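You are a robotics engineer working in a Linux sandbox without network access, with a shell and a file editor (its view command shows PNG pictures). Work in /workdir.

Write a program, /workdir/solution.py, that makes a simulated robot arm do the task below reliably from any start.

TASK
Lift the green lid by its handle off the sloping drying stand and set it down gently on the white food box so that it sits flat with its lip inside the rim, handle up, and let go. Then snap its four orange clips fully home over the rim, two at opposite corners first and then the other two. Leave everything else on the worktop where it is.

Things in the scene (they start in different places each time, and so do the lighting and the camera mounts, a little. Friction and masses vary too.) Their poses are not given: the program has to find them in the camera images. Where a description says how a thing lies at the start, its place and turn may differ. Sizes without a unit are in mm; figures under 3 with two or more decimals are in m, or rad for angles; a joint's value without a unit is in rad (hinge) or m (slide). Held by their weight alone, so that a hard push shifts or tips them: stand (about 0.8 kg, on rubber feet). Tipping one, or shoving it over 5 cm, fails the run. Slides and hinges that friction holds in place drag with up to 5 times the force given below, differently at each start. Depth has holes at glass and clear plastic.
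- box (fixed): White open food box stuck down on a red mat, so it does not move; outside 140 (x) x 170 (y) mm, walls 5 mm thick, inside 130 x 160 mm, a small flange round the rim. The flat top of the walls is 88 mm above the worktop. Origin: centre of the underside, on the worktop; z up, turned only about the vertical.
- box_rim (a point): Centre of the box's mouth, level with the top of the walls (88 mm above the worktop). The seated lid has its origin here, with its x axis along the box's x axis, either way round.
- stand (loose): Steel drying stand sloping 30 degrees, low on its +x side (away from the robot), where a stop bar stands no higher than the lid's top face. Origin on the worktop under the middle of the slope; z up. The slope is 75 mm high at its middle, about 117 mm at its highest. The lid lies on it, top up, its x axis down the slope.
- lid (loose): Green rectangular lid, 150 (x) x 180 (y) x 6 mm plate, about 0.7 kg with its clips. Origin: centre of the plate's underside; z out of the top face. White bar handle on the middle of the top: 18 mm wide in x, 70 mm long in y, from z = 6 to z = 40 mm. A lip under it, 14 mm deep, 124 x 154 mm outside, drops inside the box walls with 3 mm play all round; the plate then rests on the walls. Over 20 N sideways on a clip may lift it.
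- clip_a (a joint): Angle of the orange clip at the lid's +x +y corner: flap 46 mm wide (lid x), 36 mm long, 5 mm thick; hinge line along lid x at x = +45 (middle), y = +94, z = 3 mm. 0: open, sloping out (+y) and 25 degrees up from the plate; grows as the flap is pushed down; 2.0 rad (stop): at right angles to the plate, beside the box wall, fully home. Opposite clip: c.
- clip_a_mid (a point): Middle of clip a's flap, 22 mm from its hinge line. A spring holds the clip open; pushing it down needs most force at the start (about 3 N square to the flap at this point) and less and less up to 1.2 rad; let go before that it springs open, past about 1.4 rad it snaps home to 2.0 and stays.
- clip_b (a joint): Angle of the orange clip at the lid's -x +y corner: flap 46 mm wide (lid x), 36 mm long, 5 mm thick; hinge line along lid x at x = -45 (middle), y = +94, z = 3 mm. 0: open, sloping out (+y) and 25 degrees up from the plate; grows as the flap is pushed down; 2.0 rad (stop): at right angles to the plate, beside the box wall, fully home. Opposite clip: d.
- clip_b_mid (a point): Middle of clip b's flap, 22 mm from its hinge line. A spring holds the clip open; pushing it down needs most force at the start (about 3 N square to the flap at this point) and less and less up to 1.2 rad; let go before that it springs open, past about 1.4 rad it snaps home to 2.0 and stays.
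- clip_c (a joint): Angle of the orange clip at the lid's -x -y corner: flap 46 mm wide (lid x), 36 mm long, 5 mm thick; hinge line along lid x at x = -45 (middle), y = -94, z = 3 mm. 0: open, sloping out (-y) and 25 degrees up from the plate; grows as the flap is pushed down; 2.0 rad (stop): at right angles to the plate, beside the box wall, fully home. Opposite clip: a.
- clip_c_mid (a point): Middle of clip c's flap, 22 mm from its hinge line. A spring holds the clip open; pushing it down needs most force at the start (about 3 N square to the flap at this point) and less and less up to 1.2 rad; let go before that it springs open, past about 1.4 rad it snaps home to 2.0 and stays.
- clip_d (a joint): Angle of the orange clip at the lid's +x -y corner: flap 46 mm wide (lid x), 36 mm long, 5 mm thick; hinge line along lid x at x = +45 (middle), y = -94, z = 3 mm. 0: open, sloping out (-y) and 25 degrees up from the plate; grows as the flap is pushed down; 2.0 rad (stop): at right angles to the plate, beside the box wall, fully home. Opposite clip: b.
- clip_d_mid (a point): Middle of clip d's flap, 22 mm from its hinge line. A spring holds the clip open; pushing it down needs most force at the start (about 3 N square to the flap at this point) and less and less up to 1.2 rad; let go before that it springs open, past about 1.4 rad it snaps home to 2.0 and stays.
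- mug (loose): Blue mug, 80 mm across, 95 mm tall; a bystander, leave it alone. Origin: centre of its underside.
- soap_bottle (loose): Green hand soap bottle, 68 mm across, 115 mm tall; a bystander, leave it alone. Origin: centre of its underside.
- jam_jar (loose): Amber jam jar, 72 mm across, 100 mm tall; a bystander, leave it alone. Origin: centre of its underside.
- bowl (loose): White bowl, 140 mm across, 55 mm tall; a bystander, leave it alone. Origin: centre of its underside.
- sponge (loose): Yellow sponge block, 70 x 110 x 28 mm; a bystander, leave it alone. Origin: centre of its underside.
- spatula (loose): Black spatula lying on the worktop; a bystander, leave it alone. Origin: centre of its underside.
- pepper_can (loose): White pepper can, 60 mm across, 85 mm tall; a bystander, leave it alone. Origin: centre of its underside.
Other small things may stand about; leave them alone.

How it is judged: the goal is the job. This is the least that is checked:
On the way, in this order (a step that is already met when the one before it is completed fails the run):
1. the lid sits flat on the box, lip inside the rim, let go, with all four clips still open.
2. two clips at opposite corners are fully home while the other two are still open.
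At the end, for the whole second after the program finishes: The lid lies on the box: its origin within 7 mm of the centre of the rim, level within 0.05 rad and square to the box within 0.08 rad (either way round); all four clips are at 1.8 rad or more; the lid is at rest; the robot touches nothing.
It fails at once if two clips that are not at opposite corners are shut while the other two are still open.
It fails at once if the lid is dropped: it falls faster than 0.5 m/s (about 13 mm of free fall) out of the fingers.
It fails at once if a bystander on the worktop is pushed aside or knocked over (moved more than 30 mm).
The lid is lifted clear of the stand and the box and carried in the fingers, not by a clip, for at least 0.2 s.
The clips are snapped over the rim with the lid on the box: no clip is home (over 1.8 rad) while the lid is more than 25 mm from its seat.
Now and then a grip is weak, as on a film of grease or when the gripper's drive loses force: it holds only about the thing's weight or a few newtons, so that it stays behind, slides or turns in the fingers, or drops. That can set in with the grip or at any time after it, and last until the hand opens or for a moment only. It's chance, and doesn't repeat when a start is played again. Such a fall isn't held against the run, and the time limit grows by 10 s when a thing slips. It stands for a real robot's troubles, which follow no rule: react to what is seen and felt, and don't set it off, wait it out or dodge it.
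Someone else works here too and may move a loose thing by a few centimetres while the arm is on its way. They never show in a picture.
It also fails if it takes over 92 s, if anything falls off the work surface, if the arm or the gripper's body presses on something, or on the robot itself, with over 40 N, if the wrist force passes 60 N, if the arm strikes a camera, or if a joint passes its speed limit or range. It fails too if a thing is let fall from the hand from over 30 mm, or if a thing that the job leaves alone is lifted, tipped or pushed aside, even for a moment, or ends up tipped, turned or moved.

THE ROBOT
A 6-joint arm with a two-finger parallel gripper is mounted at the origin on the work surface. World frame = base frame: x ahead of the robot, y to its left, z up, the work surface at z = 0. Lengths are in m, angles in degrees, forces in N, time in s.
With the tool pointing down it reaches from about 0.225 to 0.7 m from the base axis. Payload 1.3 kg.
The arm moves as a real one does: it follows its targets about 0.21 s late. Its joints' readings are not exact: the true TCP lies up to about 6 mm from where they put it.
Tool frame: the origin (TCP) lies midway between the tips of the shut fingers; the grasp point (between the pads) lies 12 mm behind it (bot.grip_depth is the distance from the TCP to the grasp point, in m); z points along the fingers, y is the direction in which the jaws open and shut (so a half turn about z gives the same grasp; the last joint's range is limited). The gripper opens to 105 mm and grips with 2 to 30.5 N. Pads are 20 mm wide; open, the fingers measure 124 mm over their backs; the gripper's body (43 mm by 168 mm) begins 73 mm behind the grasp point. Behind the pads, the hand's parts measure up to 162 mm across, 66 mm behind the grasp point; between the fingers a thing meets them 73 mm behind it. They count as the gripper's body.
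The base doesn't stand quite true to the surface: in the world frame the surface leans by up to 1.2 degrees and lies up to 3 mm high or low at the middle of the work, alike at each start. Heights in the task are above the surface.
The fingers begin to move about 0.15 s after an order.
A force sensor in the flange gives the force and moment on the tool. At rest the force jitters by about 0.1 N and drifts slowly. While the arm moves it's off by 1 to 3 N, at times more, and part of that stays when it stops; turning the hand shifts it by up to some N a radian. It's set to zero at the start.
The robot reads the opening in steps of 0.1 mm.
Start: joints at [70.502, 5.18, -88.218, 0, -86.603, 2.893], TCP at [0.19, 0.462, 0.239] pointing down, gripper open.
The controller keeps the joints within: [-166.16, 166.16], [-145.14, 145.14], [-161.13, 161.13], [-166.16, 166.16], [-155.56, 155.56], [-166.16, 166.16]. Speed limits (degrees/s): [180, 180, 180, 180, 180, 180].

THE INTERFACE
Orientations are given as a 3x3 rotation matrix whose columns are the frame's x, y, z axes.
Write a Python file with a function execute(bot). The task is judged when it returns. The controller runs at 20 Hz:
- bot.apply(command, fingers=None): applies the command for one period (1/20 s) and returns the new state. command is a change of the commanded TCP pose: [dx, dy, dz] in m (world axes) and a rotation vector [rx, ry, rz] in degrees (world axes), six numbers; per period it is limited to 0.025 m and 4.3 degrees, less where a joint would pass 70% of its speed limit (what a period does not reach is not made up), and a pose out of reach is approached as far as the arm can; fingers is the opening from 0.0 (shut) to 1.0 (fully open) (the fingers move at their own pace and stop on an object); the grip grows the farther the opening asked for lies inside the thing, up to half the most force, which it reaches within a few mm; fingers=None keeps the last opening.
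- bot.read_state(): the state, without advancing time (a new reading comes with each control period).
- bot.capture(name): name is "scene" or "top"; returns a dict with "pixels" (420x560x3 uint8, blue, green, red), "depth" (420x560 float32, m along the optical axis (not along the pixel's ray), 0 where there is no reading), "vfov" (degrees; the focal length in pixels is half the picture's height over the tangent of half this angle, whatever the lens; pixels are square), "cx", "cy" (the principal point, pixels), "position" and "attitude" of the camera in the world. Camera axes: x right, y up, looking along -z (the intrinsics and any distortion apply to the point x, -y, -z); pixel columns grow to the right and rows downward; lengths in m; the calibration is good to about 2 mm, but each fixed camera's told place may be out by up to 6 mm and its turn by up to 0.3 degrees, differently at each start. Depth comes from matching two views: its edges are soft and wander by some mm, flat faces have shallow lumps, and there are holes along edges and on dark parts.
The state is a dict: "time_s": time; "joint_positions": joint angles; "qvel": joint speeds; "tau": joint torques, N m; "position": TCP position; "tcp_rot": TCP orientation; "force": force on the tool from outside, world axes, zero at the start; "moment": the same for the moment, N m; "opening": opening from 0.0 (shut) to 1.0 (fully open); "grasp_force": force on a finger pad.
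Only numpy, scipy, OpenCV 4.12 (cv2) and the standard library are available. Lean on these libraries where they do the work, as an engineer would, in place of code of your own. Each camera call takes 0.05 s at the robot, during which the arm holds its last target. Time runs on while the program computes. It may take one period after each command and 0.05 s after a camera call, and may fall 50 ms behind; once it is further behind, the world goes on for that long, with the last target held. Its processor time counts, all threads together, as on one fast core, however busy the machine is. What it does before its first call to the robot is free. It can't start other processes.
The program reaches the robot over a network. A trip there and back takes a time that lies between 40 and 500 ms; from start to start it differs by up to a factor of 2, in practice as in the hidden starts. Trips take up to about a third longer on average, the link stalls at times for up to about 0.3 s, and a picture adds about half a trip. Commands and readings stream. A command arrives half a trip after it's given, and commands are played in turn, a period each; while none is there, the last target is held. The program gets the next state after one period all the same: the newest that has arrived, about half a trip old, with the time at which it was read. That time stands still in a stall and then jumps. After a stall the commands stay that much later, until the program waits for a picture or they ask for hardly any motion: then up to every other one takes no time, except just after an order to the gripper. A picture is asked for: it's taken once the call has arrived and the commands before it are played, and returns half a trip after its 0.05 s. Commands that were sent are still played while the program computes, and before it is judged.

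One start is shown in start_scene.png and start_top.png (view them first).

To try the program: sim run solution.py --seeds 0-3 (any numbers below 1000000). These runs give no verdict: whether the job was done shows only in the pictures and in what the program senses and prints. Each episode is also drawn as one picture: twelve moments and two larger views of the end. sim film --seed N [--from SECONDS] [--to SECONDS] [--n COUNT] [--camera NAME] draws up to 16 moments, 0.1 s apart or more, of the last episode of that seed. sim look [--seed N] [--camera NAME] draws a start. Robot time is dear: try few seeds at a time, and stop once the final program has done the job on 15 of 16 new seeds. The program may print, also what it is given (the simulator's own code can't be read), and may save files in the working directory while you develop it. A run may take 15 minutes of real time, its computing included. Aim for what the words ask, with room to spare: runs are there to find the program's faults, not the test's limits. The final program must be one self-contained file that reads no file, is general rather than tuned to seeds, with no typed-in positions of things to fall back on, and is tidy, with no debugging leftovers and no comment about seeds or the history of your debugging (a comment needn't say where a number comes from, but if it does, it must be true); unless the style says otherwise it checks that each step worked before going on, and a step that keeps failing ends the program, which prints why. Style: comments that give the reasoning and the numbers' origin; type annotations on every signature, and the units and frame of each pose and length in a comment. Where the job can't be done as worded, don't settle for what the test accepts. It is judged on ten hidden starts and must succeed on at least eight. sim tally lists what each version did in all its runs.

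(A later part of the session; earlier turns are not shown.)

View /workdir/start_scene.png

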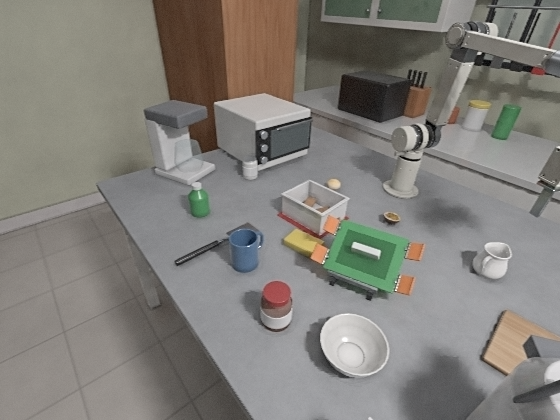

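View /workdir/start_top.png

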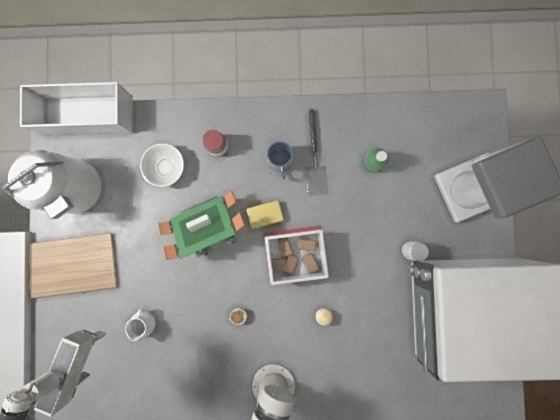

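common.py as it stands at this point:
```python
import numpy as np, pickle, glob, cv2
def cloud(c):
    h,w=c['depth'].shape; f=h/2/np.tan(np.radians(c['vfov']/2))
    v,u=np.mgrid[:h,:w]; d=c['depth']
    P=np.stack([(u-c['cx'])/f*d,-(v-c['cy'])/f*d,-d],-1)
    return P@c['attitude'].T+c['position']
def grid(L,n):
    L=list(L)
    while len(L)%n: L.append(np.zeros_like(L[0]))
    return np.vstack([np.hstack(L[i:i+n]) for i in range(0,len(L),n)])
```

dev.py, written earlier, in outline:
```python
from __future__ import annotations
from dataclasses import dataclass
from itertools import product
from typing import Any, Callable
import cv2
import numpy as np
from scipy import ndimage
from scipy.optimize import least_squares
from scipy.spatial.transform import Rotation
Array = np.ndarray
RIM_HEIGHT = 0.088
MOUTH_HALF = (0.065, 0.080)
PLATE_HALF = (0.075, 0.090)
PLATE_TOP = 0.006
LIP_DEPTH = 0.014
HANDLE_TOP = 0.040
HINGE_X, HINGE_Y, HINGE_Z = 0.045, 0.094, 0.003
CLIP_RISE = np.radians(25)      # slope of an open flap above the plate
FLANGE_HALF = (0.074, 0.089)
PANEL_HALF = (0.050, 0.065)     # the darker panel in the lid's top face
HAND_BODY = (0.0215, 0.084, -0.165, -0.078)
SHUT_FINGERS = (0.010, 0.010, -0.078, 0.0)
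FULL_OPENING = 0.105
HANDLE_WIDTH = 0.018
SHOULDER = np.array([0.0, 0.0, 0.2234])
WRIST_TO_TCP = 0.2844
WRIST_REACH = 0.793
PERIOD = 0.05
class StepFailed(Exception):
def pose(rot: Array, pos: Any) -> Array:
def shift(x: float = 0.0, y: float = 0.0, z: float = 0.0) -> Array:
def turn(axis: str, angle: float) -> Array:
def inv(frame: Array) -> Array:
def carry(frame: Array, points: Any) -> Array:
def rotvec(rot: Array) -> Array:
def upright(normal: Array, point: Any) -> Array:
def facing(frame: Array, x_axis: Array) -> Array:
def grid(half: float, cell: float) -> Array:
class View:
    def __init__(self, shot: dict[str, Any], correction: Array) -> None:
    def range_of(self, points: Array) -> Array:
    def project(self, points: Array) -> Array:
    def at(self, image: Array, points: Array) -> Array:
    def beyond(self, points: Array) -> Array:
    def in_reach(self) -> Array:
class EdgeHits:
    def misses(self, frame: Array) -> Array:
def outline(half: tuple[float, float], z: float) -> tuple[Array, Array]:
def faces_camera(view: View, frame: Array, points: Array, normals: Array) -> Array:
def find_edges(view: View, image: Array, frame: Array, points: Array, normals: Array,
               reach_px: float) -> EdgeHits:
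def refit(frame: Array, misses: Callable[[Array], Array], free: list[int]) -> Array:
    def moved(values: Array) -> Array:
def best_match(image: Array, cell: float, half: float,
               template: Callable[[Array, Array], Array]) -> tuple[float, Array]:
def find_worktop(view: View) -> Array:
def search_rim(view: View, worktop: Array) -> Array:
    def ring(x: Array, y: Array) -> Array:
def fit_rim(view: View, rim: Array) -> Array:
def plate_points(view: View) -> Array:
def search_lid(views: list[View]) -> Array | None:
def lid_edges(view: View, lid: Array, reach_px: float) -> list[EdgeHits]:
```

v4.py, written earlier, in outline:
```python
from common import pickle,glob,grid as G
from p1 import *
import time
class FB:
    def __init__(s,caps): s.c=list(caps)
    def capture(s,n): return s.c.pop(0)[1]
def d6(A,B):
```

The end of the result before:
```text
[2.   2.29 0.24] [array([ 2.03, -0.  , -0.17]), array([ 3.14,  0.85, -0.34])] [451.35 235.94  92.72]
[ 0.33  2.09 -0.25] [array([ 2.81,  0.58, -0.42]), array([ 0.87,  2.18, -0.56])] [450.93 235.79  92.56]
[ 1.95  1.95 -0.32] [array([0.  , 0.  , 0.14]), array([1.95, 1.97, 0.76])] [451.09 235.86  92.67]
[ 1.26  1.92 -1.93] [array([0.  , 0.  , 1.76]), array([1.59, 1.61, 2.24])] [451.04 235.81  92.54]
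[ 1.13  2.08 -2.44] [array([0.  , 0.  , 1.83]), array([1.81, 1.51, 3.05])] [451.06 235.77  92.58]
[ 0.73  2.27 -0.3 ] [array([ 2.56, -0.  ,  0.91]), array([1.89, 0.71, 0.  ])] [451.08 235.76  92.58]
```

```bash
cd /workdir; sim run dev.py --seeds 0
```

```text
seed 0: ran (54.35 s, 3.56 s of it while the program computed)
  peaks (forces smoothed over 0.04 s; joint_speed as a share of its limit): {'wrist_N': 8.8, 'joint_speed': 0.48}
  printed:
          4.2 off [-0.   1.8 -0.4] lid/rim [-155.7  351.3   -1.5   -7.2   29.1   26.5] grip/lid [  1.3   0.3 -55.7   0.3   0.1   0. ] F [-8.  -2.1  1.5] gap 105.0/0.0N lag [0.1 0.1 0.6]
          7.2 off [-0.3  1.6  0.2] lid/rim [-155.4  350.9   -1.1   -7.1   29.1   26.6] grip/lid [ 0.6 -1.6 -0.4  0.  -0.   0. ] F [-8.  -1.8  1.1] gap 105.0/0.0N lag [0.1 0.  0.4]
          9.9 off [0.4 1.6 0.3] lid/rim [-147.   354.1   16.7   -6.9   28.9   26.4] grip/lid [ 0.5  0.5 -0.5  0.1 -0.2  0.1] F [-8.1 -3.4 -7.3] gap 18.0/15.2N lag [ 0.1 -0.6 -0. ]
      9.9 s  lid lifted
          15.2 off [ 0.5  1.5 -2.2] lid/rim [ 0.4  0.1 38.8 -0.   0.2 -0. ] grip/lid [ 0.3  0.4  0.2 -0.1 -0.1  0. ] F [-5.  -0.1 -7.3] gap 18.0/15.2N lag [0.1 0.  0.6]
          20.5 off [ 1.1  2.  -2. ] lid/rim [ 0.6  0.1 -0.3  0.1 -0.3 -0.2] grip/lid [ 0.4  1.3  0.1 -0.  -0.2 -0.2] F [-6.7  0.3  0.8] gap 18.0/15.2N lag [ 0.1 -0.  -0. ]
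          23.3 off [ 1.2  1.7 -2. ] lid/rim [ 0.5  0.2 -0.2  0.  -0.2 -0.2] grip/lid [  0.1   1.  -55.2   0.   -0.   -0.2] F [-5.  -0.6 -0.1] gap 60.0/0.0N lag [-0.1  0.  -0.1]
     23.3 s  lid seated
          35.9 off [1.6 2.6 0.3] lid/rim [ 0.9 -0.3 -0.   0.1 -0.1 -0.7] grip/lid [ 261.6 -231.2 -122.4   -0.    -1.2   10.4] F [-3.4 -0.2  0.2] gap 0.4/0.0N lag [ 0.3 -0.2  0.3]
     35.9 s  a clip is still open
          43.9 off [1.4 2.5 0.5] lid/rim [ 0.6 -2.1 -0.1  0.2 -0.1 -1.3] grip/lid [ 260.4 -233.9 -120.    -0.1   -1.3    9.8] F [-3.3  0.4  0.1] gap 0.4/0.0N lag [ 0.3 -0.1  0.3]
     43.9 s  a clip is still open
          51.8 off [1.2 2.2 0.3] lid/rim [ 0.6 -2.4 -0.1  0.2  0.1 -1.5] grip/lid [ 258.5 -235.  -119.2   -0.2   -1.2    9.6] F [-2.4  0.2 -0. ] gap 0.4/0.0N lag [ 0.3 -0.   0.3]
     51.8 s  a clip is still open
    Stopped: a clip does not snap home.
    log data/r_217741473.pkl t=52.5
seed 0 drawn, picture: /workdir/pics/film_13_0.png
1 run
```

```bash
cd /workdir; cat > v9.py <<'E'
from common import pickle,grid as G
from dev import *
from v4 import FB
import sys
d=pickle.load(open(sys.argv[1],'rb'));C=Cameras(FB(d['caps']));L=[]
for k in eval(sys.argv[2]):
  for n,c,s,i in d['caps'][2*k:2*k+2 or None]:
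    v=View(c,C.corrections[n]);p=v.project(C.rim[:3,3]).round();im=cv2.resize(cv2.getRectSubPix(c['pixels'],(121,121),tuple(p.tolist())),None,fx=4,fy=4,interpolation=cv2.INTER_CUBIC)
    cv2.putText(im,'%.1f'%s['time_s'],(5,20),0,.6,(0,255,255));L.append(im)
cv2.imwrite('a.png',G(L,4))
if len(sys.argv)>3:
  t0,t1=map(float,sys.argv[3:5])
  for c,f,s in d['st'][::2]:
    if t0<s['time_s']<t1: print('%.2f'%s['time_s'],carry(inv(C.rim),s['position'])*1e3,s['force'],'%.1f %.1f'%(s['opening']*105,s['grasp_force']),c[:3]*1e3)
E
python v9.py data/r_217741473.pkl '[4,5,6,7,8,9]' 23 34
```

View /workdir/a.png

```text
23.08 [-0.19 -1.05 66.36] [-4.76 -0.84 -0.04] 60.0 0.0 [0. 0. 0.]
23.18 [-0.24 -1.03 66.76] [-5.04 -0.65 -0.31] 60.0 0.0 [0. 0. 0.]
23.28 [-0.21 -1.03 67.02] [-5.01 -0.61 -0.2 ] 60.0 0.0 [0. 0. 0.]
24.09 [-0.11 -1.06 67.4 ] [-4.81 -0.52 -0.29] 60.0 0.0 [ 0.32  1.98 -0.03]
24.19 [-0.11 -1.06 67.4 ] [-4.93 -0.58 -0.35] 60.0 0.0 [ 0.99  5.92 -0.09]
24.29 [-0.06 -1.08 67.49] [-4.8  -0.78 -0.45] 56.2 0.0 [ 1.65  9.86 -0.14]
24.39 [ 0.98  1.39 67.94] [-5.35 -1.14  0.03] 37.1 0.0 [ 2.33 13.79 -0.19]
24.49 [ 4.93 11.19 69.28] [-5.37 -1.07 -0.2 ] 14.8 0.0 [ 2.33 13.79 -0.19]
24.59 [11.9  28.21 70.82] [-4.7  -0.62  1.36] 1.9 0.0 [ 1.66  9.89 -1.75]
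24.69 [20.37 50.39 69.7 ] [-5.52 -0.13 -0.03] 0.4 0.0 [ 1.    5.98 -3.32]
24.79 [29.   73.08 67.97] [-5.7  -0.87  0.62] 0.4 0.0 [ 0.33  2.07 -4.88]
24.89 [35.78 92.29 64.38] [-4.82  0.18 -0.03] 0.4 0.0 [-0.    0.08 -4.05]
24.99 [ 40.38 105.37  57.05] [-4.75 -0.84  0.18] 0.4 0.0 [-0.    0.05 -2.43]
25.09 [ 44.   111.84  49.77] [-4.5   0.18  0.17] 0.4 0.0 [-0.    0.02 -0.81]
25.19 [ 44.97 114.38  42.05] [-4.74 -0.35 -0.01] 0.4 0.0 [0. 0. 0.]
25.29 [ 44.6  115.37  35.4 ] [-4.58 -0.28  0.74] 0.4 0.0 [0. 0. 0.]
25.39 [ 44.42 115.84  31.95] [-4.21 -0.43  0.5 ] 0.4 0.0 [0. 0. 0.]
25.49 [ 44.47 116.14  30.66] [-4.24 -0.07  0.87] 0.4 0.0 [0. 0. 0.]
25.59 [ 44.51 116.36  30.13] [-4.4  -0.41  1.06] 0.4 0.0 [0. 0. 0.]
25.69 [ 44.48 116.53  29.8 ] [-4.7  -0.39  1.2 ] 0.4 0.0 [0. 0. 0.]
25.79 [ 44.44 116.63  29.58] [-4.66 -0.42  1.24] 0.4 0.0 [0. 0. 0.]
25.89 [ 44.41 116.69  29.45] [-4.69 -0.25  1.2 ] 0.4 0.0 [-0.    0.01 -0.66]
25.99 [ 44.4  116.72  29.37] [-4.74 -0.53  1.25] 0.4 0.0 [-0.    0.03 -1.32]
26.09 [ 44.44 116.73  29.03] [-4.65 -0.67  1.3 ] 0.4 0.0 [-0.    0.04 -1.98]
26.19 [ 44.47 116.73  27.86] [-5.1  -0.55  0.76] 0.4 0.0 [-0.    0.05 -2.31]
26.29 [ 44.47 116.73  25.53] [-4.9  -0.24  0.02] 0.4 0.0 [-0.    0.05 -2.31]
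26.39 [ 44.44 116.73  22.04] [-4.87 -0.76  0.85] 0.4 0.0 [-0.    0.05 -2.31]
26.49 [ 44.79 117.47  19.2 ] [-6.41  1.35  4.22] 0.4 1.5 [ 0.01 -0.01 -2.22]
26.59 [ 45.47 118.15  15.29] [-5.66  2.27  3.67] 0.4 1.4 [ 0.03 -0.13 -2.05]
26.69 [ 45.24 118.08   9.96] [-4.58  2.    2.34] 0.4 0.9 [ 0.05 -0.24 -1.88]
26.79 [ 44.99 118.06   4.95] [-4.54  2.46  3.  ] 0.4 1.4 [ 0.07 -0.36 -1.71]
26.89 [ 44.98 117.83   0.77] [-4.27  1.46  2.47] 0.4 1.2 [ 0.07 -0.36 -1.71]
26.92 [ 44.98 117.67  -0.26] [-3.87  0.74  2.37] 0.4 1.1 [ 0.06 -0.31 -1.46]
26.92 [ 44.98 117.67  -0.26] [-3.87  0.74  2.37] 0.4 1.1 [0. 0. 0.]
27.19 [ 44.25 114.7   -9.34] [-4.43  0.3   2.86] 0.4 0.8 [ 0.04 -0.2  -0.98]
27.29 [ 44.12 114.36 -10.65] [-4.15  0.32  2.26] 0.4 0.8 [ 0.02 -0.1  -0.49]
27.39 [ 44.21 113.98 -12.11] [-4.71  0.43  2.47] 0.4 0.8 [0. 0. 0.]
27.49 [ 44.31 113.61 -13.81] [-4.7   0.77  3.42] 0.4 0.9 [0. 0. 0.]
27.59 [ 44.41 113.28 -15.29] [-5.06  0.94  3.16] 0.4 0.7 [0. 0. 0.]
27.69 [ 44.26 112.95 -16.97] [-4.73  0.49  1.7 ] 0.4 0.6 [0. 0. 0.]
27.79 [ 44.2  112.77 -17.69] [-5.06  0.25  2.02] 0.4 0.6 [0. 0. 0.]
27.89 [ 44.24 112.73 -17.84] [-5.4   0.23  2.11] 0.4 0.6 [0. 0. 0.]
27.99 [ 44.26 112.71 -17.88] [-5.68  0.27  1.99] 0.4 0.6 [0. 0. 0.]
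28.09 [ 44.28 112.72 -17.89] [-5.7   0.33  1.92] 0.4 0.6 [0. 0. 0.]
28.19 [ 44.29 112.72 -17.9 ] [-6.02  0.19  2.2 ] 0.4 0.6 [ 0.   -0.04  2.08]
28.29 [ 44.31 112.73 -17.91] [-5.82  0.41  2.13] 0.4 0.6 [ 0.01 -0.08  4.16]
28.38 [ 44.31 112.72 -17.91] [-5.8   0.18  1.97] 0.4 0.5 [ 0.01 -0.12  6.24]
28.49 [ 43.33 112.86 -17.99] [-4.18 -0.02  0.46] 0.4 0.2 [ 0.01 -0.14  7.28]
28.59 [ 41.41 112.91 -16.17] [-4.59  0.27 -1.2 ] 0.4 0.2 [ 0.01 -0.14  7.28]
28.69 [ 41.8  112.84  -6.72] [-4.66  0.12 -0.9 ] 0.4 0.0 [-0.37 -2.18  6.21]
28.78 [ 43.22 112.62   7.29] [-5.4  -0.37  0.01] 0.4 0.0 [-1.12 -6.25  4.06]
28.89 [ 44.26 112.47  24.52] [-4.67 -0.72  0.04] 0.4 0.0 [ -1.88 -10.33   1.91]
28.99 [ 43.81 110.3   38.57] [-4.08  0.35  0.02] 0.4 0.0 [ -2.63 -14.4   -0.24]
29.09 [ 41.   102.96  49.35] [-4.13  0.04  0.44] 0.4 0.0 [ -2.63 -14.4   -0.24]
29.19 [36.85 88.56 58.26] [-4.42  0.12  0.73] 0.4 0.0 [ -2.63 -14.4   -0.24]
29.29 [29.1  67.55 62.74] [-5.34 -0.05  0.58] 0.4 0.0 [ -2.63 -14.4   -0.24]
29.39 [18.78 43.04 64.06] [-5.57  0.58 -0.08] 0.4 0.0 [ -2.63 -14.4   -0.24]
29.49 [ 8.5  16.85 64.72] [-5.33  0.87  0.4 ] 0.4 0.0 [ -2.63 -14.4   -0.24]
29.59 [-2.02 -9.96 65.1 ] [-5.55  0.59 -0.29] 0.4 0.0 [ -1.88 -10.25  -1.79]
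29.69 [-12.65 -36.98  65.33] [-4.4   0.02 -0.93] 0.4 0.0 [-1.13 -6.11 -3.34]
29.79 [-23.46 -63.16  65.82] [-4.67  1.42  0.13] 0.4 0.0 [-0.38 -1.96 -4.89]
29.89 [-33.19 -85.69  65.72] [-4.81  0.42 -0.39] 0.4 0.0 [-0.    0.08 -4.05]
29.99 [ -39.73 -102.54   61.67] [-4.61  0.55 -0.23] 0.4 0.0 [-0.    0.05 -2.43]
30.09 [ -42.27 -112.58   54.94] [-4.75 -0.48  0.85] 0.4 0.0 [-0.    0.02 -0.81]
30.15 [ -43.38 -115.29   49.52] [-4.95 -0.22  0.92] 0.4 0.0 [0. 0. 0.]
30.15 [ -43.38 -115.29   49.52] [-4.95 -0.22  0.92] 0.4 0.0 [0. 0. 0.]
30.39 [ -45.92 -117.86   32.5 ] [-4.22  0.05 -0.25] 0.4 0.0 [0. 0. 0.]
30.49 [ -46.06 -118.24   30.65] [-4.14  0.1   0.72] 0.4 0.0 [0. 0. 0.]
30.59 [ -46.14 -118.53   29.95] [-4.24 -0.06  0.63] 0.4 0.0 [0. 0. 0.]
30.69 [ -46.25 -118.72   29.58] [-4.48 -0.27  0.81] 0.4 0.0 [0. 0. 0.]
30.79 [ -46.35 -118.83   29.35] [-4.48  0.08  0.99] 0.4 0.0 [0. 0. 0.]
30.89 [ -46.43 -118.89   29.21] [-4.63 -0.16  1.22] 0.4 0.0 [-0.    0.01 -0.36]
30.99 [ -46.48 -118.92   29.12] [-4.47 -0.21  1.21] 0.4 0.0 [-0.    0.02 -1.07]
31.09 [ -46.49 -118.93   29.04] [-4.43 -0.23  0.85] 0.4 0.0 [-0.    0.04 -1.79]
31.19 [ -46.45 -118.97   28.64] [-4.31 -0.17  0.93] 0.4 0.0 [-0.    0.05 -2.5 ]
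31.29 [ -46.44 -119.01   27.29] [-4.39 -0.03  0.34] 0.4 0.0 [-0.    0.05 -2.5 ]
31.39 [ -46.46 -119.05   24.67] [-4.72  0.02  0.92] 0.4 0.0 [-0.    0.05 -2.5 ]
31.49 [ -46.45 -119.3    21.21] [-5.54 -0.71  4.37] 0.4 1.6 [-0.01  0.1  -2.38]
31.59 [ -46.22 -120.33   18.57] [-6.48 -2.24  4.82] 0.4 1.6 [-0.03  0.21 -2.15]
31.69 [ -45.96 -120.83   13.91] [-4.47 -2.1   4.03] 0.4 1.6 [-0.05  0.32 -1.92]
31.79 [ -46.14 -120.87    8.45] [-3.71 -2.99  4.11] 0.4 1.6 [-0.08  0.43 -1.69]
31.89 [ -46.35 -120.86    4.32] [-4.4  -3.12  6.82] 0.4 3.3 [-0.08  0.43 -1.69]
31.99 [ -46.36 -120.45    0.44] [-4.13 -0.8   6.72] 0.4 2.9 [-0.07  0.37 -1.45]
32.09 [ -46.27 -119.23   -3.28] [-5.12  0.24  7.46] 0.4 2.5 [-0.04  0.24 -0.97]
32.19 [ -46.1 -118.8   -6.6] [-4.93 -1.21  7.55] 0.4 2.4 [-0.02  0.12 -0.48]
32.29 [ -46.23 -118.44  -10.2 ] [-3.89 -1.62  5.88] 0.4 2.0 [0. 0. 0.]
32.39 [ -46.45 -118.1   -13.04] [-3.85 -1.68  5.97] 0.4 2.0 [0. 0. 0.]
32.49 [ -46.69 -117.64  -15.21] [-3.95 -1.81  4.66] 0.4 1.8 [0. 0. 0.]
32.59 [ -46.79 -116.86  -16.62] [-4.   -3.37  5.1 ] 0.4 1.8 [0. 0. 0.]
32.68 [ -46.77 -116.24  -17.27] [-4.32 -3.52  5.52] 0.4 1.8 [0. 0. 0.]
32.79 [ -46.73 -115.72  -17.71] [-4.94 -3.54  5.88] 0.4 1.8 [0. 0. 0.]
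32.89 [ -46.7  -115.39  -17.95] [-5.2  -3.39  5.72] 0.4 1.8 [0. 0. 0.]
32.99 [ -46.68 -115.19  -18.06] [-5.3  -3.52  5.6 ] 0.4 1.8 [0. 0. 0.]
33.09 [ -46.65 -115.08  -18.14] [-5.28 -3.34  5.68] 0.4 1.8 [ 0.   -0.09  3.89]
33.19 [ -47.34 -113.62  -20.34] [-4.01 -0.36  1.05] 0.4 0.0 [ 0.01 -0.18  7.78]
33.29 [ -47.62 -112.81  -21.47] [-4.18 -0.33  0.81] 0.4 0.0 [ 0.01 -0.26 11.68]
33.38 [ -49.46 -111.88  -21.11] [-4.71 -0.01  0.02] 0.4 0.0 [-1.22  1.38 11.98]
33.49 [ -49.39 -111.67  -11.15] [-4.98  0.32 -1.19] 0.4 0.0 [-3.71  4.76  8.71]
33.59 [ -47.48 -112.19    9.3 ] [-3.93 -0.43 -0.17] 0.4 0.0 [-6.19  8.14  5.43]
33.69 [ -47.92 -111.42   31.32] [-4.18 -0.33  0.23] 0.4 0.0 [-8.67 11.51  2.15]
33.79 [ -50.39 -106.02   52.11] [-2.94 -1.66  1.14] 0.4 0.0 [-8.67 11.51  2.15]
33.88 [-54.83 -94.73  67.83] [-3.75 -1.83  0.52] 0.4 0.0 [-8.67 11.51  2.15]
33.99 [-65.18 -73.29  78.57] [-3.82 -1.34  0.34] 0.4 0.0 [-8.67 11.51  2.15]
```

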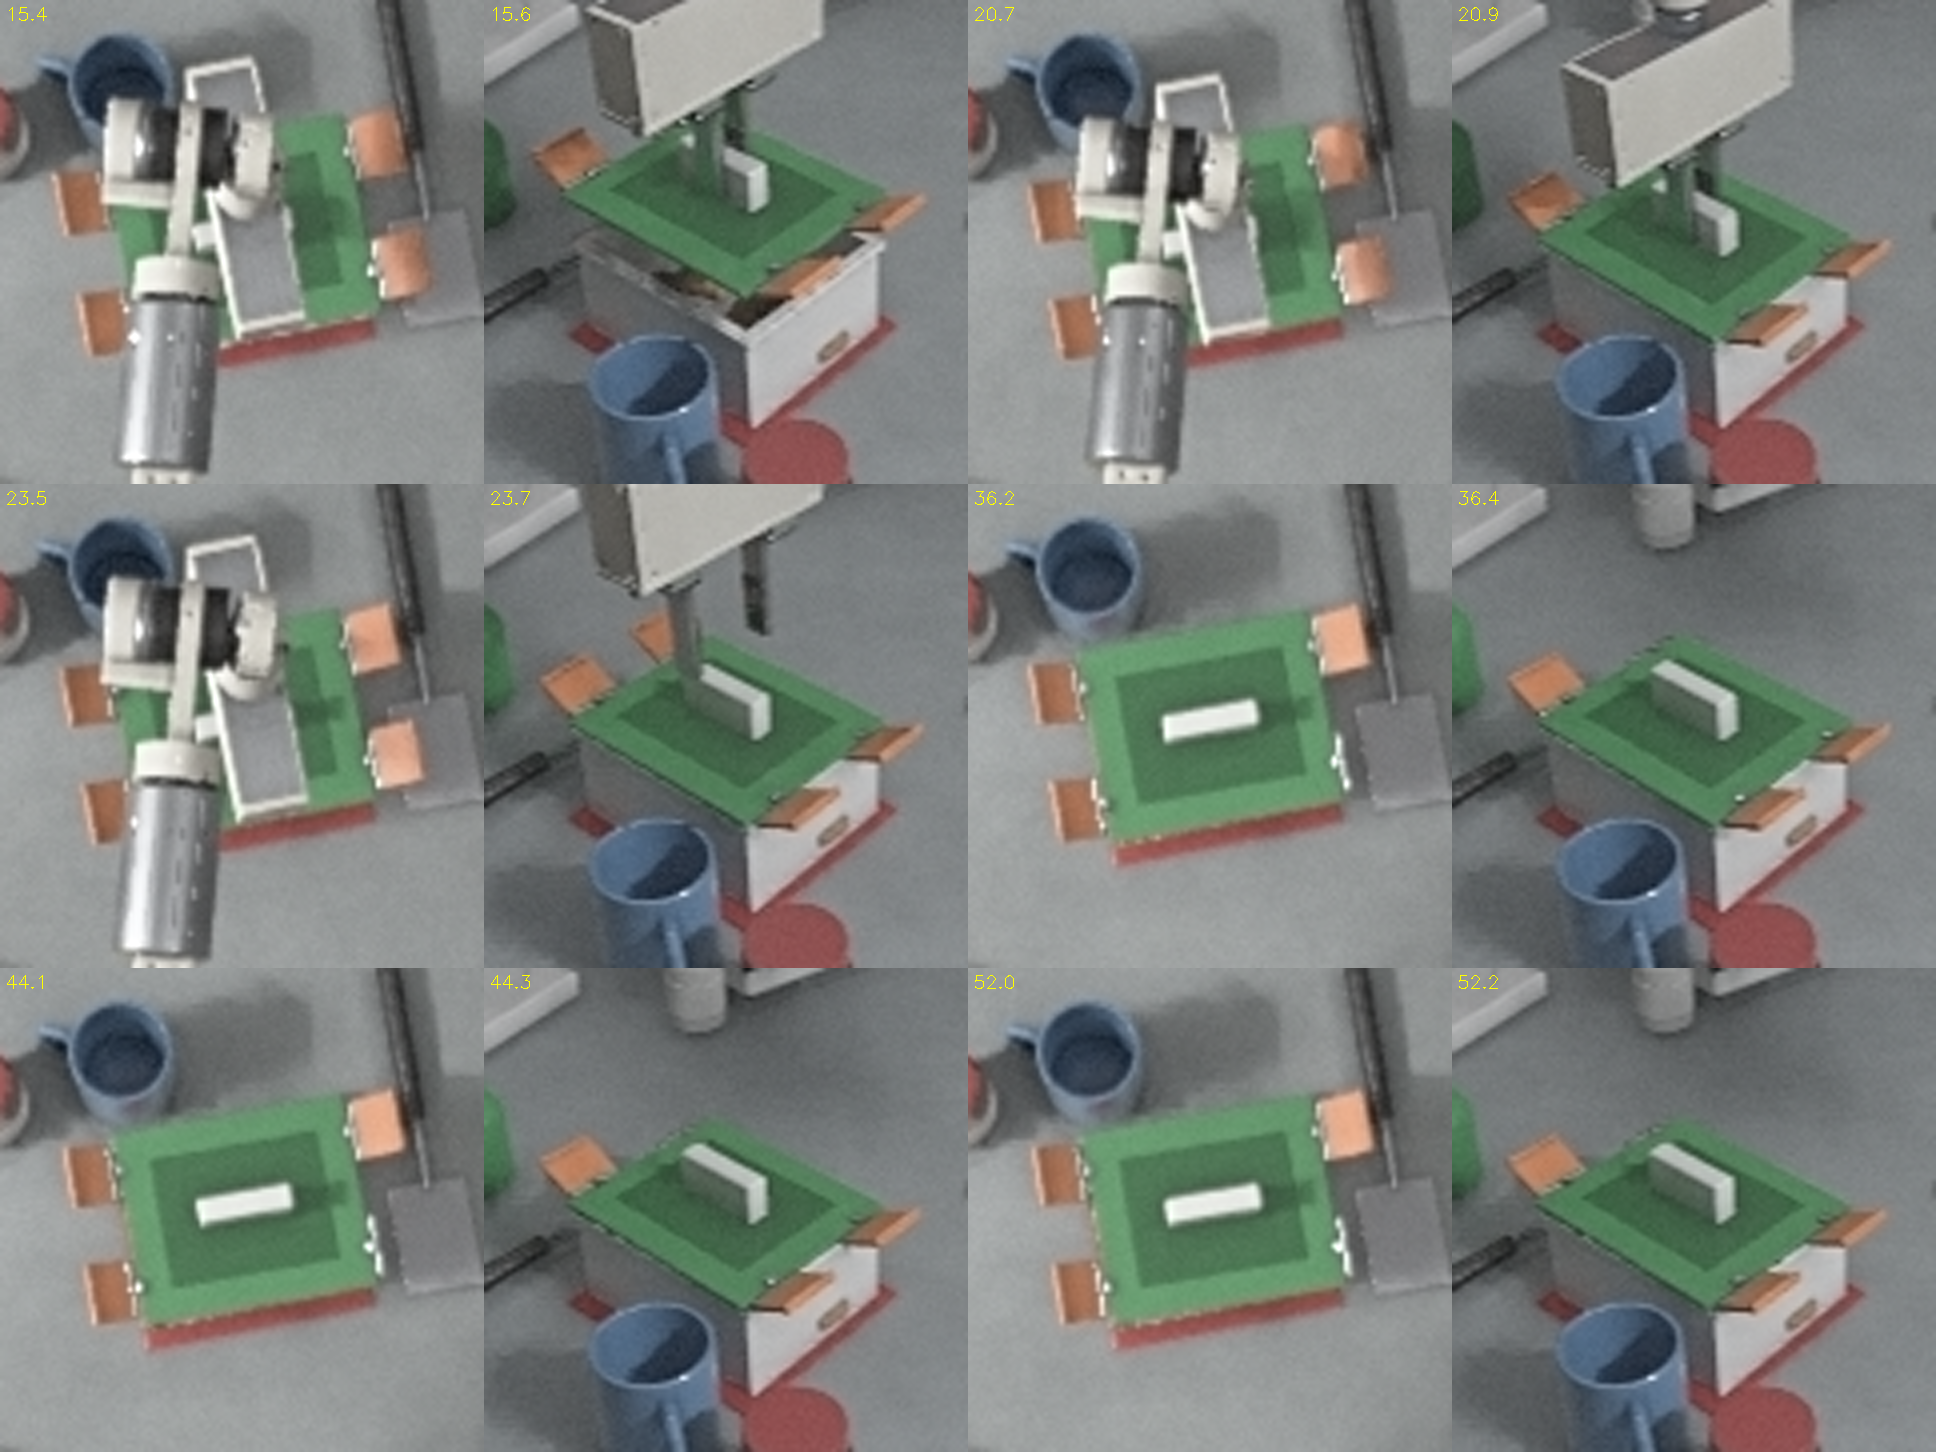

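```bash
cd /workdir; sim film --seed 0 --from 27.2 --to 30.2 --n 16 --camera scene; python v9.py data/r_217741473.pkl '[4]' 38 42.5
```

```text
picture: /workdir/pics/part_0_0.png
38.05 [ -8.17 145.28  78.37] [-4.84 -0.22 -0.31] 0.4 0.0 [ 3.85 -1.08 -5.01]
38.15 [ 13.11 133.66  70.75] [-4.74 -0.23  0.7 ] 0.4 0.0 [-0.01  0.1  -4.86]
38.25 [ 28.76 124.85  61.67] [-4.94 -0.82  0.42] 0.4 0.0 [-0.01  0.07 -3.24]
38.35 [ 37.27 119.58  51.52] [-4.59 -0.08  1.37] 0.4 0.0 [-0.    0.03 -1.62]
38.45 [ 41.39 117.24  42.02] [-4.61 -0.16 -0.03] 0.4 0.0 [0. 0. 0.]
38.55 [ 43.29 116.2   35.01] [-4.9  -0.04  0.37] 0.4 0.0 [0. 0. 0.]
38.65 [ 44.6  115.63  31.43] [-4.96  0.36 -0.16] 0.4 0.0 [0. 0. 0.]
38.75 [ 45.3  115.29  29.81] [-4.34  0.19  0.24] 0.4 0.0 [0. 0. 0.]
38.85 [ 45.61 115.08  29.01] [-4.62 -0.35  0.18] 0.4 0.0 [0. 0. 0.]
38.95 [ 45.73 114.96  28.56] [-4.25  0.23  0.39] 0.4 0.0 [0. 0. 0.]
39.05 [ 45.76 114.9   28.29] [-4.52  0.2   0.75] 0.4 0.0 [0. 0. 0.]
39.15 [ 45.77 114.86  28.13] [-4.8   0.7   0.42] 0.4 0.0 [-0.    0.01 -0.33]
39.25 [ 45.77 114.85  28.03] [-4.86  0.46  0.61] 0.4 0.0 [-0.    0.02 -0.99]
39.35 [ 45.85 114.83  27.96] [-4.89  0.54  0.48] 0.4 0.0 [-0.    0.04 -1.65]
39.45 [ 46.19 114.79  27.66] [-4.9   0.06  0.94] 0.4 0.0 [-0.01  0.05 -2.31]
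39.55 [ 46.09 114.77  25.82] [-4.61  0.34  0.43] 0.4 0.0 [-0.01  0.05 -2.31]
39.65 [ 45.79 114.72  22.49] [-4.82  0.3   1.02] 0.4 0.0 [-0.01  0.05 -2.31]
39.75 [ 45.95 115.25  19.56] [-5.88  2.4   4.36] 0.4 1.7 [-0.01  0.05 -2.31]
39.85 [ 46.68 115.14  16.16] [-4.55  3.36  4.12] 0.4 1.5 [ 0.02 -0.07 -2.14]
39.95 [ 46.18 114.95  10.59] [-3.89  1.76  2.24] 0.4 1.0 [ 0.04 -0.18 -1.96]
40.05 [ 45.73 114.89   5.17] [-4.31  3.49  3.12] 0.4 1.5 [ 0.06 -0.3  -1.79]
40.15 [ 45.7  114.64   0.93] [-3.98  1.86  2.68] 0.4 1.3 [ 0.07 -0.36 -1.71]
40.25 [ 45.61 113.85  -3.12] [-3.95 -1.27  3.43] 0.4 1.0 [ 0.07 -0.36 -1.71]
40.35 [ 45.26 113.56  -7.09] [-4.05 -0.16  3.05] 0.4 0.9 [ 0.05 -0.25 -1.22]
40.45 [ 45.12 113.04 -10.87] [-4.84  0.47  3.24] 0.4 0.9 [ 0.03 -0.15 -0.73]
40.55 [ 45.13 112.44 -14.04] [-4.28  0.68  3.26] 0.4 0.9 [ 0.01 -0.05 -0.24]
40.65 [ 45.01 111.96 -16.95] [-4.69  0.75  3.14] 0.4 0.7 [0. 0. 0.]
40.75 [ 45.01 111.56 -18.64] [-5.12  0.59  2.71] 0.4 0.7 [0. 0. 0.]
40.85 [ 45.08 111.29 -19.34] [-5.51  1.04  2.41] 0.4 0.7 [0. 0. 0.]
40.95 [ 45.14 111.13 -19.58] [-6.07  0.81  2.6 ] 0.4 0.7 [0. 0. 0.]
41.05 [ 45.17 111.06 -19.69] [-5.81  0.82  2.65] 0.4 0.7 [0. 0. 0.]
41.15 [ 45.19 111.03 -19.73] [-6.04  1.01  2.89] 0.4 0.7 [0. 0. 0.]
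41.25 [ 45.21 111.   -19.76] [-5.94  1.    2.36] 0.4 0.7 [0. 0. 0.]
41.35 [ 45.22 111.   -19.77] [-5.89  0.8   2.33] 0.4 0.7 [ 0.   -0.04  1.93]
41.45 [ 45.22 110.99 -19.78] [-5.89  0.84  2.73] 0.4 0.7 [ 0.01 -0.11  5.8 ]
41.55 [ 45.23 110.98 -19.77] [-6.    1.11  2.44] 0.4 0.7 [ 0.02 -0.19  9.67]
41.65 [ 43.35 111.21 -19.61] [-4.66  0.83 -0.54] 0.4 0.3 [ 0.03 -0.26 13.53]
41.75 [ 41.78 111.15 -13.26] [-4.59  0.21 -0.99] 0.4 0.0 [-3.86  1.02 10.42]
41.85 [ 43.02 110.88   5.27] [-5.69 -0.33 -1.08] 0.4 0.0 [-7.74  2.31  7.3 ]
41.95 [ 42.45 111.36  27.29] [-4.52 -0.97 -0.  ] 0.4 0.0 [-11.63   3.59   4.19]
42.05 [ 37.74 113.06  48.79] [-3.17 -0.69 -0.34] 0.4 0.0 [-13.57   4.23   2.63]
42.15 [ 26.83 119.28  66.26] [-3.13 -0.31  0.34] 0.4 0.0 [-13.57   4.23   2.63]
42.25 [  8.1  129.54  77.2 ] [-2.57 -0.75  0.91] 0.4 0.0 [-13.57   4.23   2.63]
42.35 [-13.9  142.    85.02] [-3.43 -0.48 -0.42] 0.4 0.0 [-13.57   4.23   2.63]
42.45 [-37.67 155.36  91.47] [-4.28 -0.49 -0.34] 0.4 0.0 [-13.57   4.23   2.63]
```

View /workdir/pics/part_0_0.png

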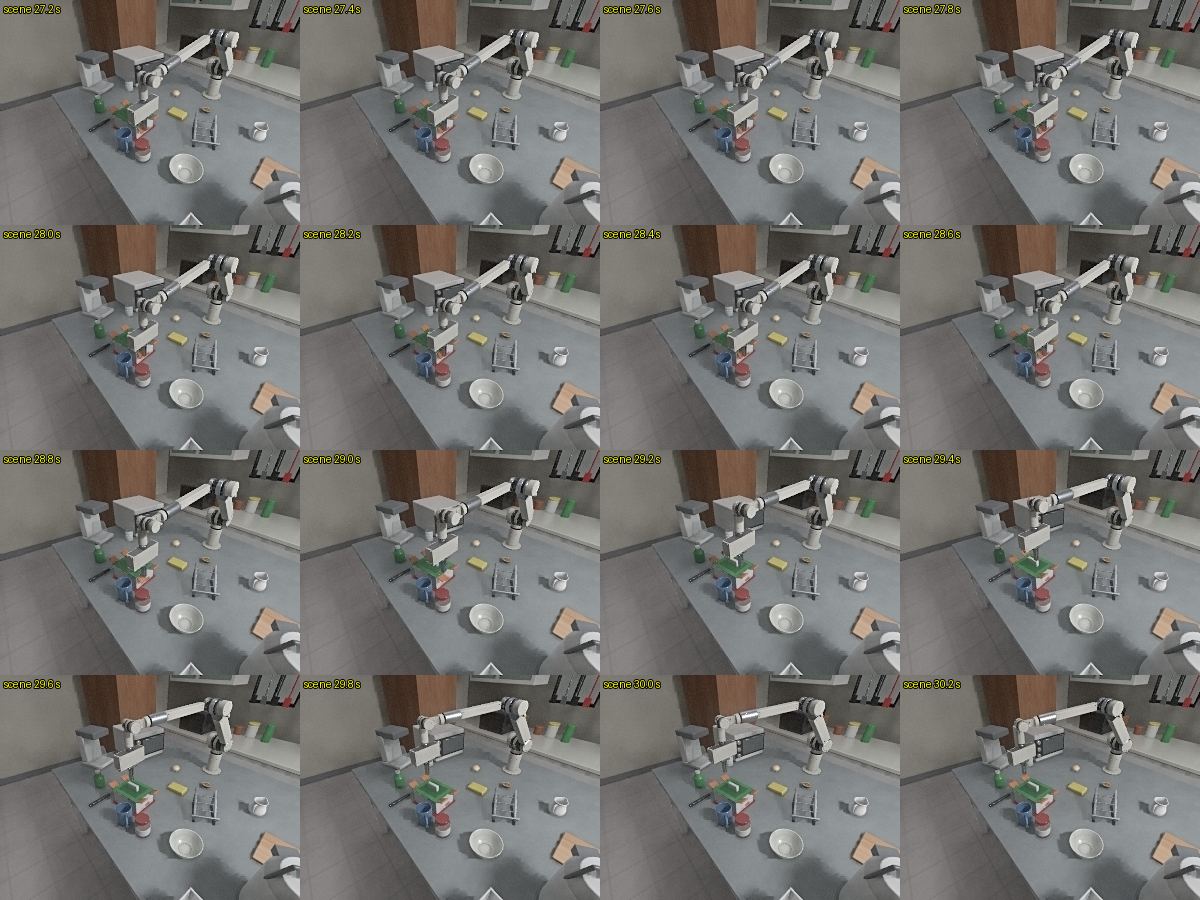

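```bash
cd /workdir; cat > e2.py <<'E'
def execute(bot):
    j=Job(bot); j.close_box(); a=j.arm
    def P(cx,out,up): return j.lid@shift(cx*HINGE_X,HINGE_Y+out+.01,HINGE_Z+up)@HAND_DOWN
    a.move([(P(1,.014,.06),.2),(P(1,.014,.03),.1)],gap=0.); j.look(j.lid)
    for out,up in[(.014,.01),(.014,0),(.014,-.01),(.012,-.018),(.010,-.024),(.008,-.028),(.005,-.030),(.002,-.030)]:
        ok=a.move([(P(1,out,up),.03)],a.pushed(10)); j.cameras.look()
        print(out,up,ok,(carry(inv(j.lid),a.tool()[:3,3])-[HINGE_X,HINGE_Y+.01,HINGE_Z])*1e3,j.lid[:3,:3].T@a.force(),a.state['grasp_force'])
    a.move([(P(1,.014,-.03),.05),(P(1,.014,.06),.1)]); j.cameras.look()
E
cat p1.py p2.py dbg.py e2.py logw.py > dev2.py; sim run dev2.py --seeds 5
```

```text
seed 5: stopped at 85.49 s: the program stopped with an error, or used up its computing time (85.49 s, 6.3 s of it while the program computed)
  peaks (forces smoothed over 0.04 s; joint_speed as a share of its limit): {'wrist_N': 9.17, 'joint_speed': 0.61}
  printed:
    Traceback (most recent call last):
      File "/workdir/dev2.py", line 876, in execute
        _pk.dump({'st':L.st,'caps':L.caps},open(name,'wb'))
        ~~~~~~~~^^^^^^^^^^^^^^^^^^^^^^^^^^^^^^^^^^^^^^^^^^^
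    OSError: [Errno 27] File too large
          5.9 off [-0.8  2.2 -2.8] lid/rim [ 217.5 -407.1   -0.9    5.2   30.   -18.2] grip/lid [  2.7  -2.5 -51.7  -0.1  -0.    0.1] F [ 3.9 -2.8  0.6] gap 105.0/0.0N lag [-0.7  1.4  1. ]
          8.9 off [-1.   1.7 -2.7] lid/rim [ 217.3 -407.    -0.5    4.9   30.1  -18.6] grip/lid [ 0.4 -2.1  0.  -0.   0.2 -0.4] F [ 4.  -2.   0.9] gap 105.0/0.0N lag [-0.7  1.4  0.7]
          11.9 off [-0.5  1.6 -1.8] lid/rim [ 216.1 -406.8   -0.2    5.5   30.1  -17.6] grip/lid [  2.6  -1.8 -20.8  -0.4  -0.1   0.6] F [ 3.8 -2.3 -4. ] gap 17.9/15.2N lag [-0.7  2.1  0.5]
     11.9 s  the lid slipped as it was lifted; putting it back
          17.1 off [-0.7  2.  -2.4] lid/rim [ 217.5 -407.3   -1.1    5.2   30.2  -18.3] grip/lid [  2.8  -5.3 -53.1  -0.3   0.    0. ] F [ 2.9 -1.7  0.8] gap 60.0/0.0N lag [-0.8  1.6  0.8]
          18.7 off [-0.4  1.8 -1.8] lid/rim [ 217.5 -407.4   -0.9    5.1   30.2  -18.3] grip/lid [  0.9  -3.5 -54.7  -0.2   0.1   0. ] F [ 3.2 -1.4  0.5] gap 105.0/0.0N lag [-0.7  1.5  0.6]
          21.8 off [-0.2  1.9 -1.7] lid/rim [ 217.2 -407.1   -0.4    4.9   29.8  -18.6] grip/lid [ 0.9 -1.8  0.2  0.4  0.1 -0.3] F [ 4.4 -2.   1. ] gap 105.0/0.0N lag [-0.7  1.4  0.7]
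          24.6 off [-0.2  1.4 -1.4] lid/rim [ 216.  -407.2   -0.4    5.2   30.   -17.7] grip/lid [  2.7  -1.9 -20.3  -0.    0.    0.6] F [ 3.9 -2.3 -4.5] gap 17.9/15.2N lag [-0.8  2.1  0.5]
     24.6 s  the lid slipped as it was lifted; putting it back
          29.9 off [-0.7  1.9 -2.5] lid/rim [ 217.4 -407.7   -1.2    5.2   30.   -18.2] grip/lid [  3.5  -5.  -52.5  -0.   -0.    0.1] F [ 2.5 -2.   0.4] gap 60.0/0.0N lag [-0.8  1.6  0.8]
          31.5 off [-0.4  2.  -2. ] lid/rim [ 217.2 -407.6   -1.     5.1   30.   -18.3] grip/lid [  1.3  -2.8 -54.9  -0.    0.1  -0.1] F [ 3.2 -1.6  0.3] gap 105.0/0.0N lag [-0.8  1.7  0.6]
          34.6 off [-0.5  1.7 -1.9] lid/rim [ 217.4 -407.4   -0.5    5.1   30.   -18.6] grip/lid [ 0.5 -2.3  0.3 -0.   0.  -0.3] F [ 4.1 -1.9  0.9] gap 105.0/0.0N lag [-0.7  1.4  0.8]
          37.5 off [-0.5  1.1 -1.5] lid/rim [ 225.8 -408.9   16.9    5.3   30.   -18. ] grip/lid [ 0.3 -1.6 -0.4 -0.3 -0.   0.3] F [ 2.9 -1.9 -8. ] gap 18.0/15.2N lag [-0.7  2.2  0.5]
     37.5 s  lid lifted
          43.3 off [-0.9  1.2 -4.1] lid/rim [-4.5 -0.5 40.3 -0.4 -0.4 -0.1] grip/lid [ 2.1  1.7  1.6 -0.   0.4  0.2] F [-0.5 -0.8 -8. ] gap 18.0/15.2N lag [-0.7  1.5  0.9]
          45.5 off [-0.6  1.2 -3.5] lid/rim [-0.8  1.5 21.1 -0.1  0.  -0.2] grip/lid [ 2.1  1.9  1.4 -0.1  0.6  0. ] F [-1.1 -0.3 -7.2] gap 18.0/15.2N lag [-0.7  1.5  0.8]
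          47.8 off [-0.4  1.1 -3.7] lid/rim [-1.   1.3 20.6  0.1 -0.1  0.1] grip/lid [ 1.9  2.2  1.7 -0.   0.5  0.1] F [-0.6 -0.3 -7.2] gap 18.0/15.2N lag [-0.8  1.4  0.5]
          49.7 off [-0.4  1.5 -3.5] lid/rim [-0.8  1.3 20.7 -0.1 -0.1  0.1] grip/lid [ 1.9  1.5  1.5 -0.1  0.7  0.2] F [-1.  -0.7 -7.6] gap 18.0/15.2N lag [-1.4  1.1  0.9]
          51.6 off [-1.   1.1 -3.6] lid/rim [-1.5  0.8 20.5  0.1 -0.1 -0.1] grip/lid [2.2 1.6 1.4 0.  0.7 0.2] F [-0.8 -0.6 -7.6] gap 18.0/15.2N lag [-0.7  1.6  0.6]
          53.8 off [-0.9  1.5 -4.2] lid/rim [-1.   1.8 20.8  0.1  0.1 -0.3] grip/lid [ 2.1  1.7  2.  -0.2  0.6 -0.1] F [-0.6 -0.8 -7.2] gap 18.0/15.2N lag [-0.8  1.4  0.8]
          56.1 off [-0.8  1.1 -4. ] lid/rim [-0.9  1.1 20.5  0.1 -0.3  0.3] grip/lid [2.  1.9 1.7 0.  0.5 0.2] F [-0.7 -1.  -7.8] gap 18.0/15.2N lag [-0.7  1.5  0.6]
          60.0 off [-0.5  1.1 -3.6] lid/rim [-0.1  2.1  0.3 -0.1 -0.3  0. ] grip/lid [2.1 2.1 1.6 0.1 0.8 0.3] F [-4.9 -4.6  4.9] gap 18.0/15.2N lag [ 0.2  0.1 -0. ]
          63.0 off [ 0.   1.4 -3.9] lid/rim [-0.1  2.   0.3 -0.1 -0.2 -0.2] grip/lid [  4.5   0.5 -53.5  -0.1   0.8   0. ] F [-0.1 -1.3 -0.3] gap 60.0/0.0N lag [-0.8  1.4  0.4]
     63.0 s  lid seated
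          65.9 off [-0.4  1.  -4.8] lid/rim [ 0.   2.2  0.2 -0.3 -0.2 -0.3] grip/lid [118.9  43.4 -23.7  -0.    0.3  -0.2] F [-0.9 -0.9  0.7] gap 0.4/0.0N lag [-0.6  1.5  1. ]
    0.014 0.01 True [-1.1 16.  10.8] [-0.2  2.   3.8] 1.5703102230691002
    0.014 0 True [-1.3 14.8  0.2] [-3.1 -0.4  3.7] 1.3868142640421866
    0.014 -0.01 True [-0.3 15.3 -9. ] [ 0.9 -1.6  3.3] 0.9428736505208235
    0.012 -0.018 True [ -1.8  14.  -17.4] [-0.7 -0.6  2.8] 0.7948131505128231
    0.01 -0.024 True [ -0.4  11.1 -23.2] [ 0.5 -0.   2.2] 0.7268608927917874
    0.008 -0.028 True [ -1.5   9.6 -27.5] [-0.6  0.9  2.9] 0.8987908381789111
    0.005 -0.03 True [ -1.    5.9 -30.5] [-0.1  1.3  0.1] 0.6726957201937012
    0.002 -0.03 True [ -0.8   3.5 -28.9] [-1.1  2.   1.6] 1.0633042369414625
    log data/r_217927034.pkl t=84.9
seed 5 drawn, picture: /workdir/pics/film_14_5.png
1 run
```

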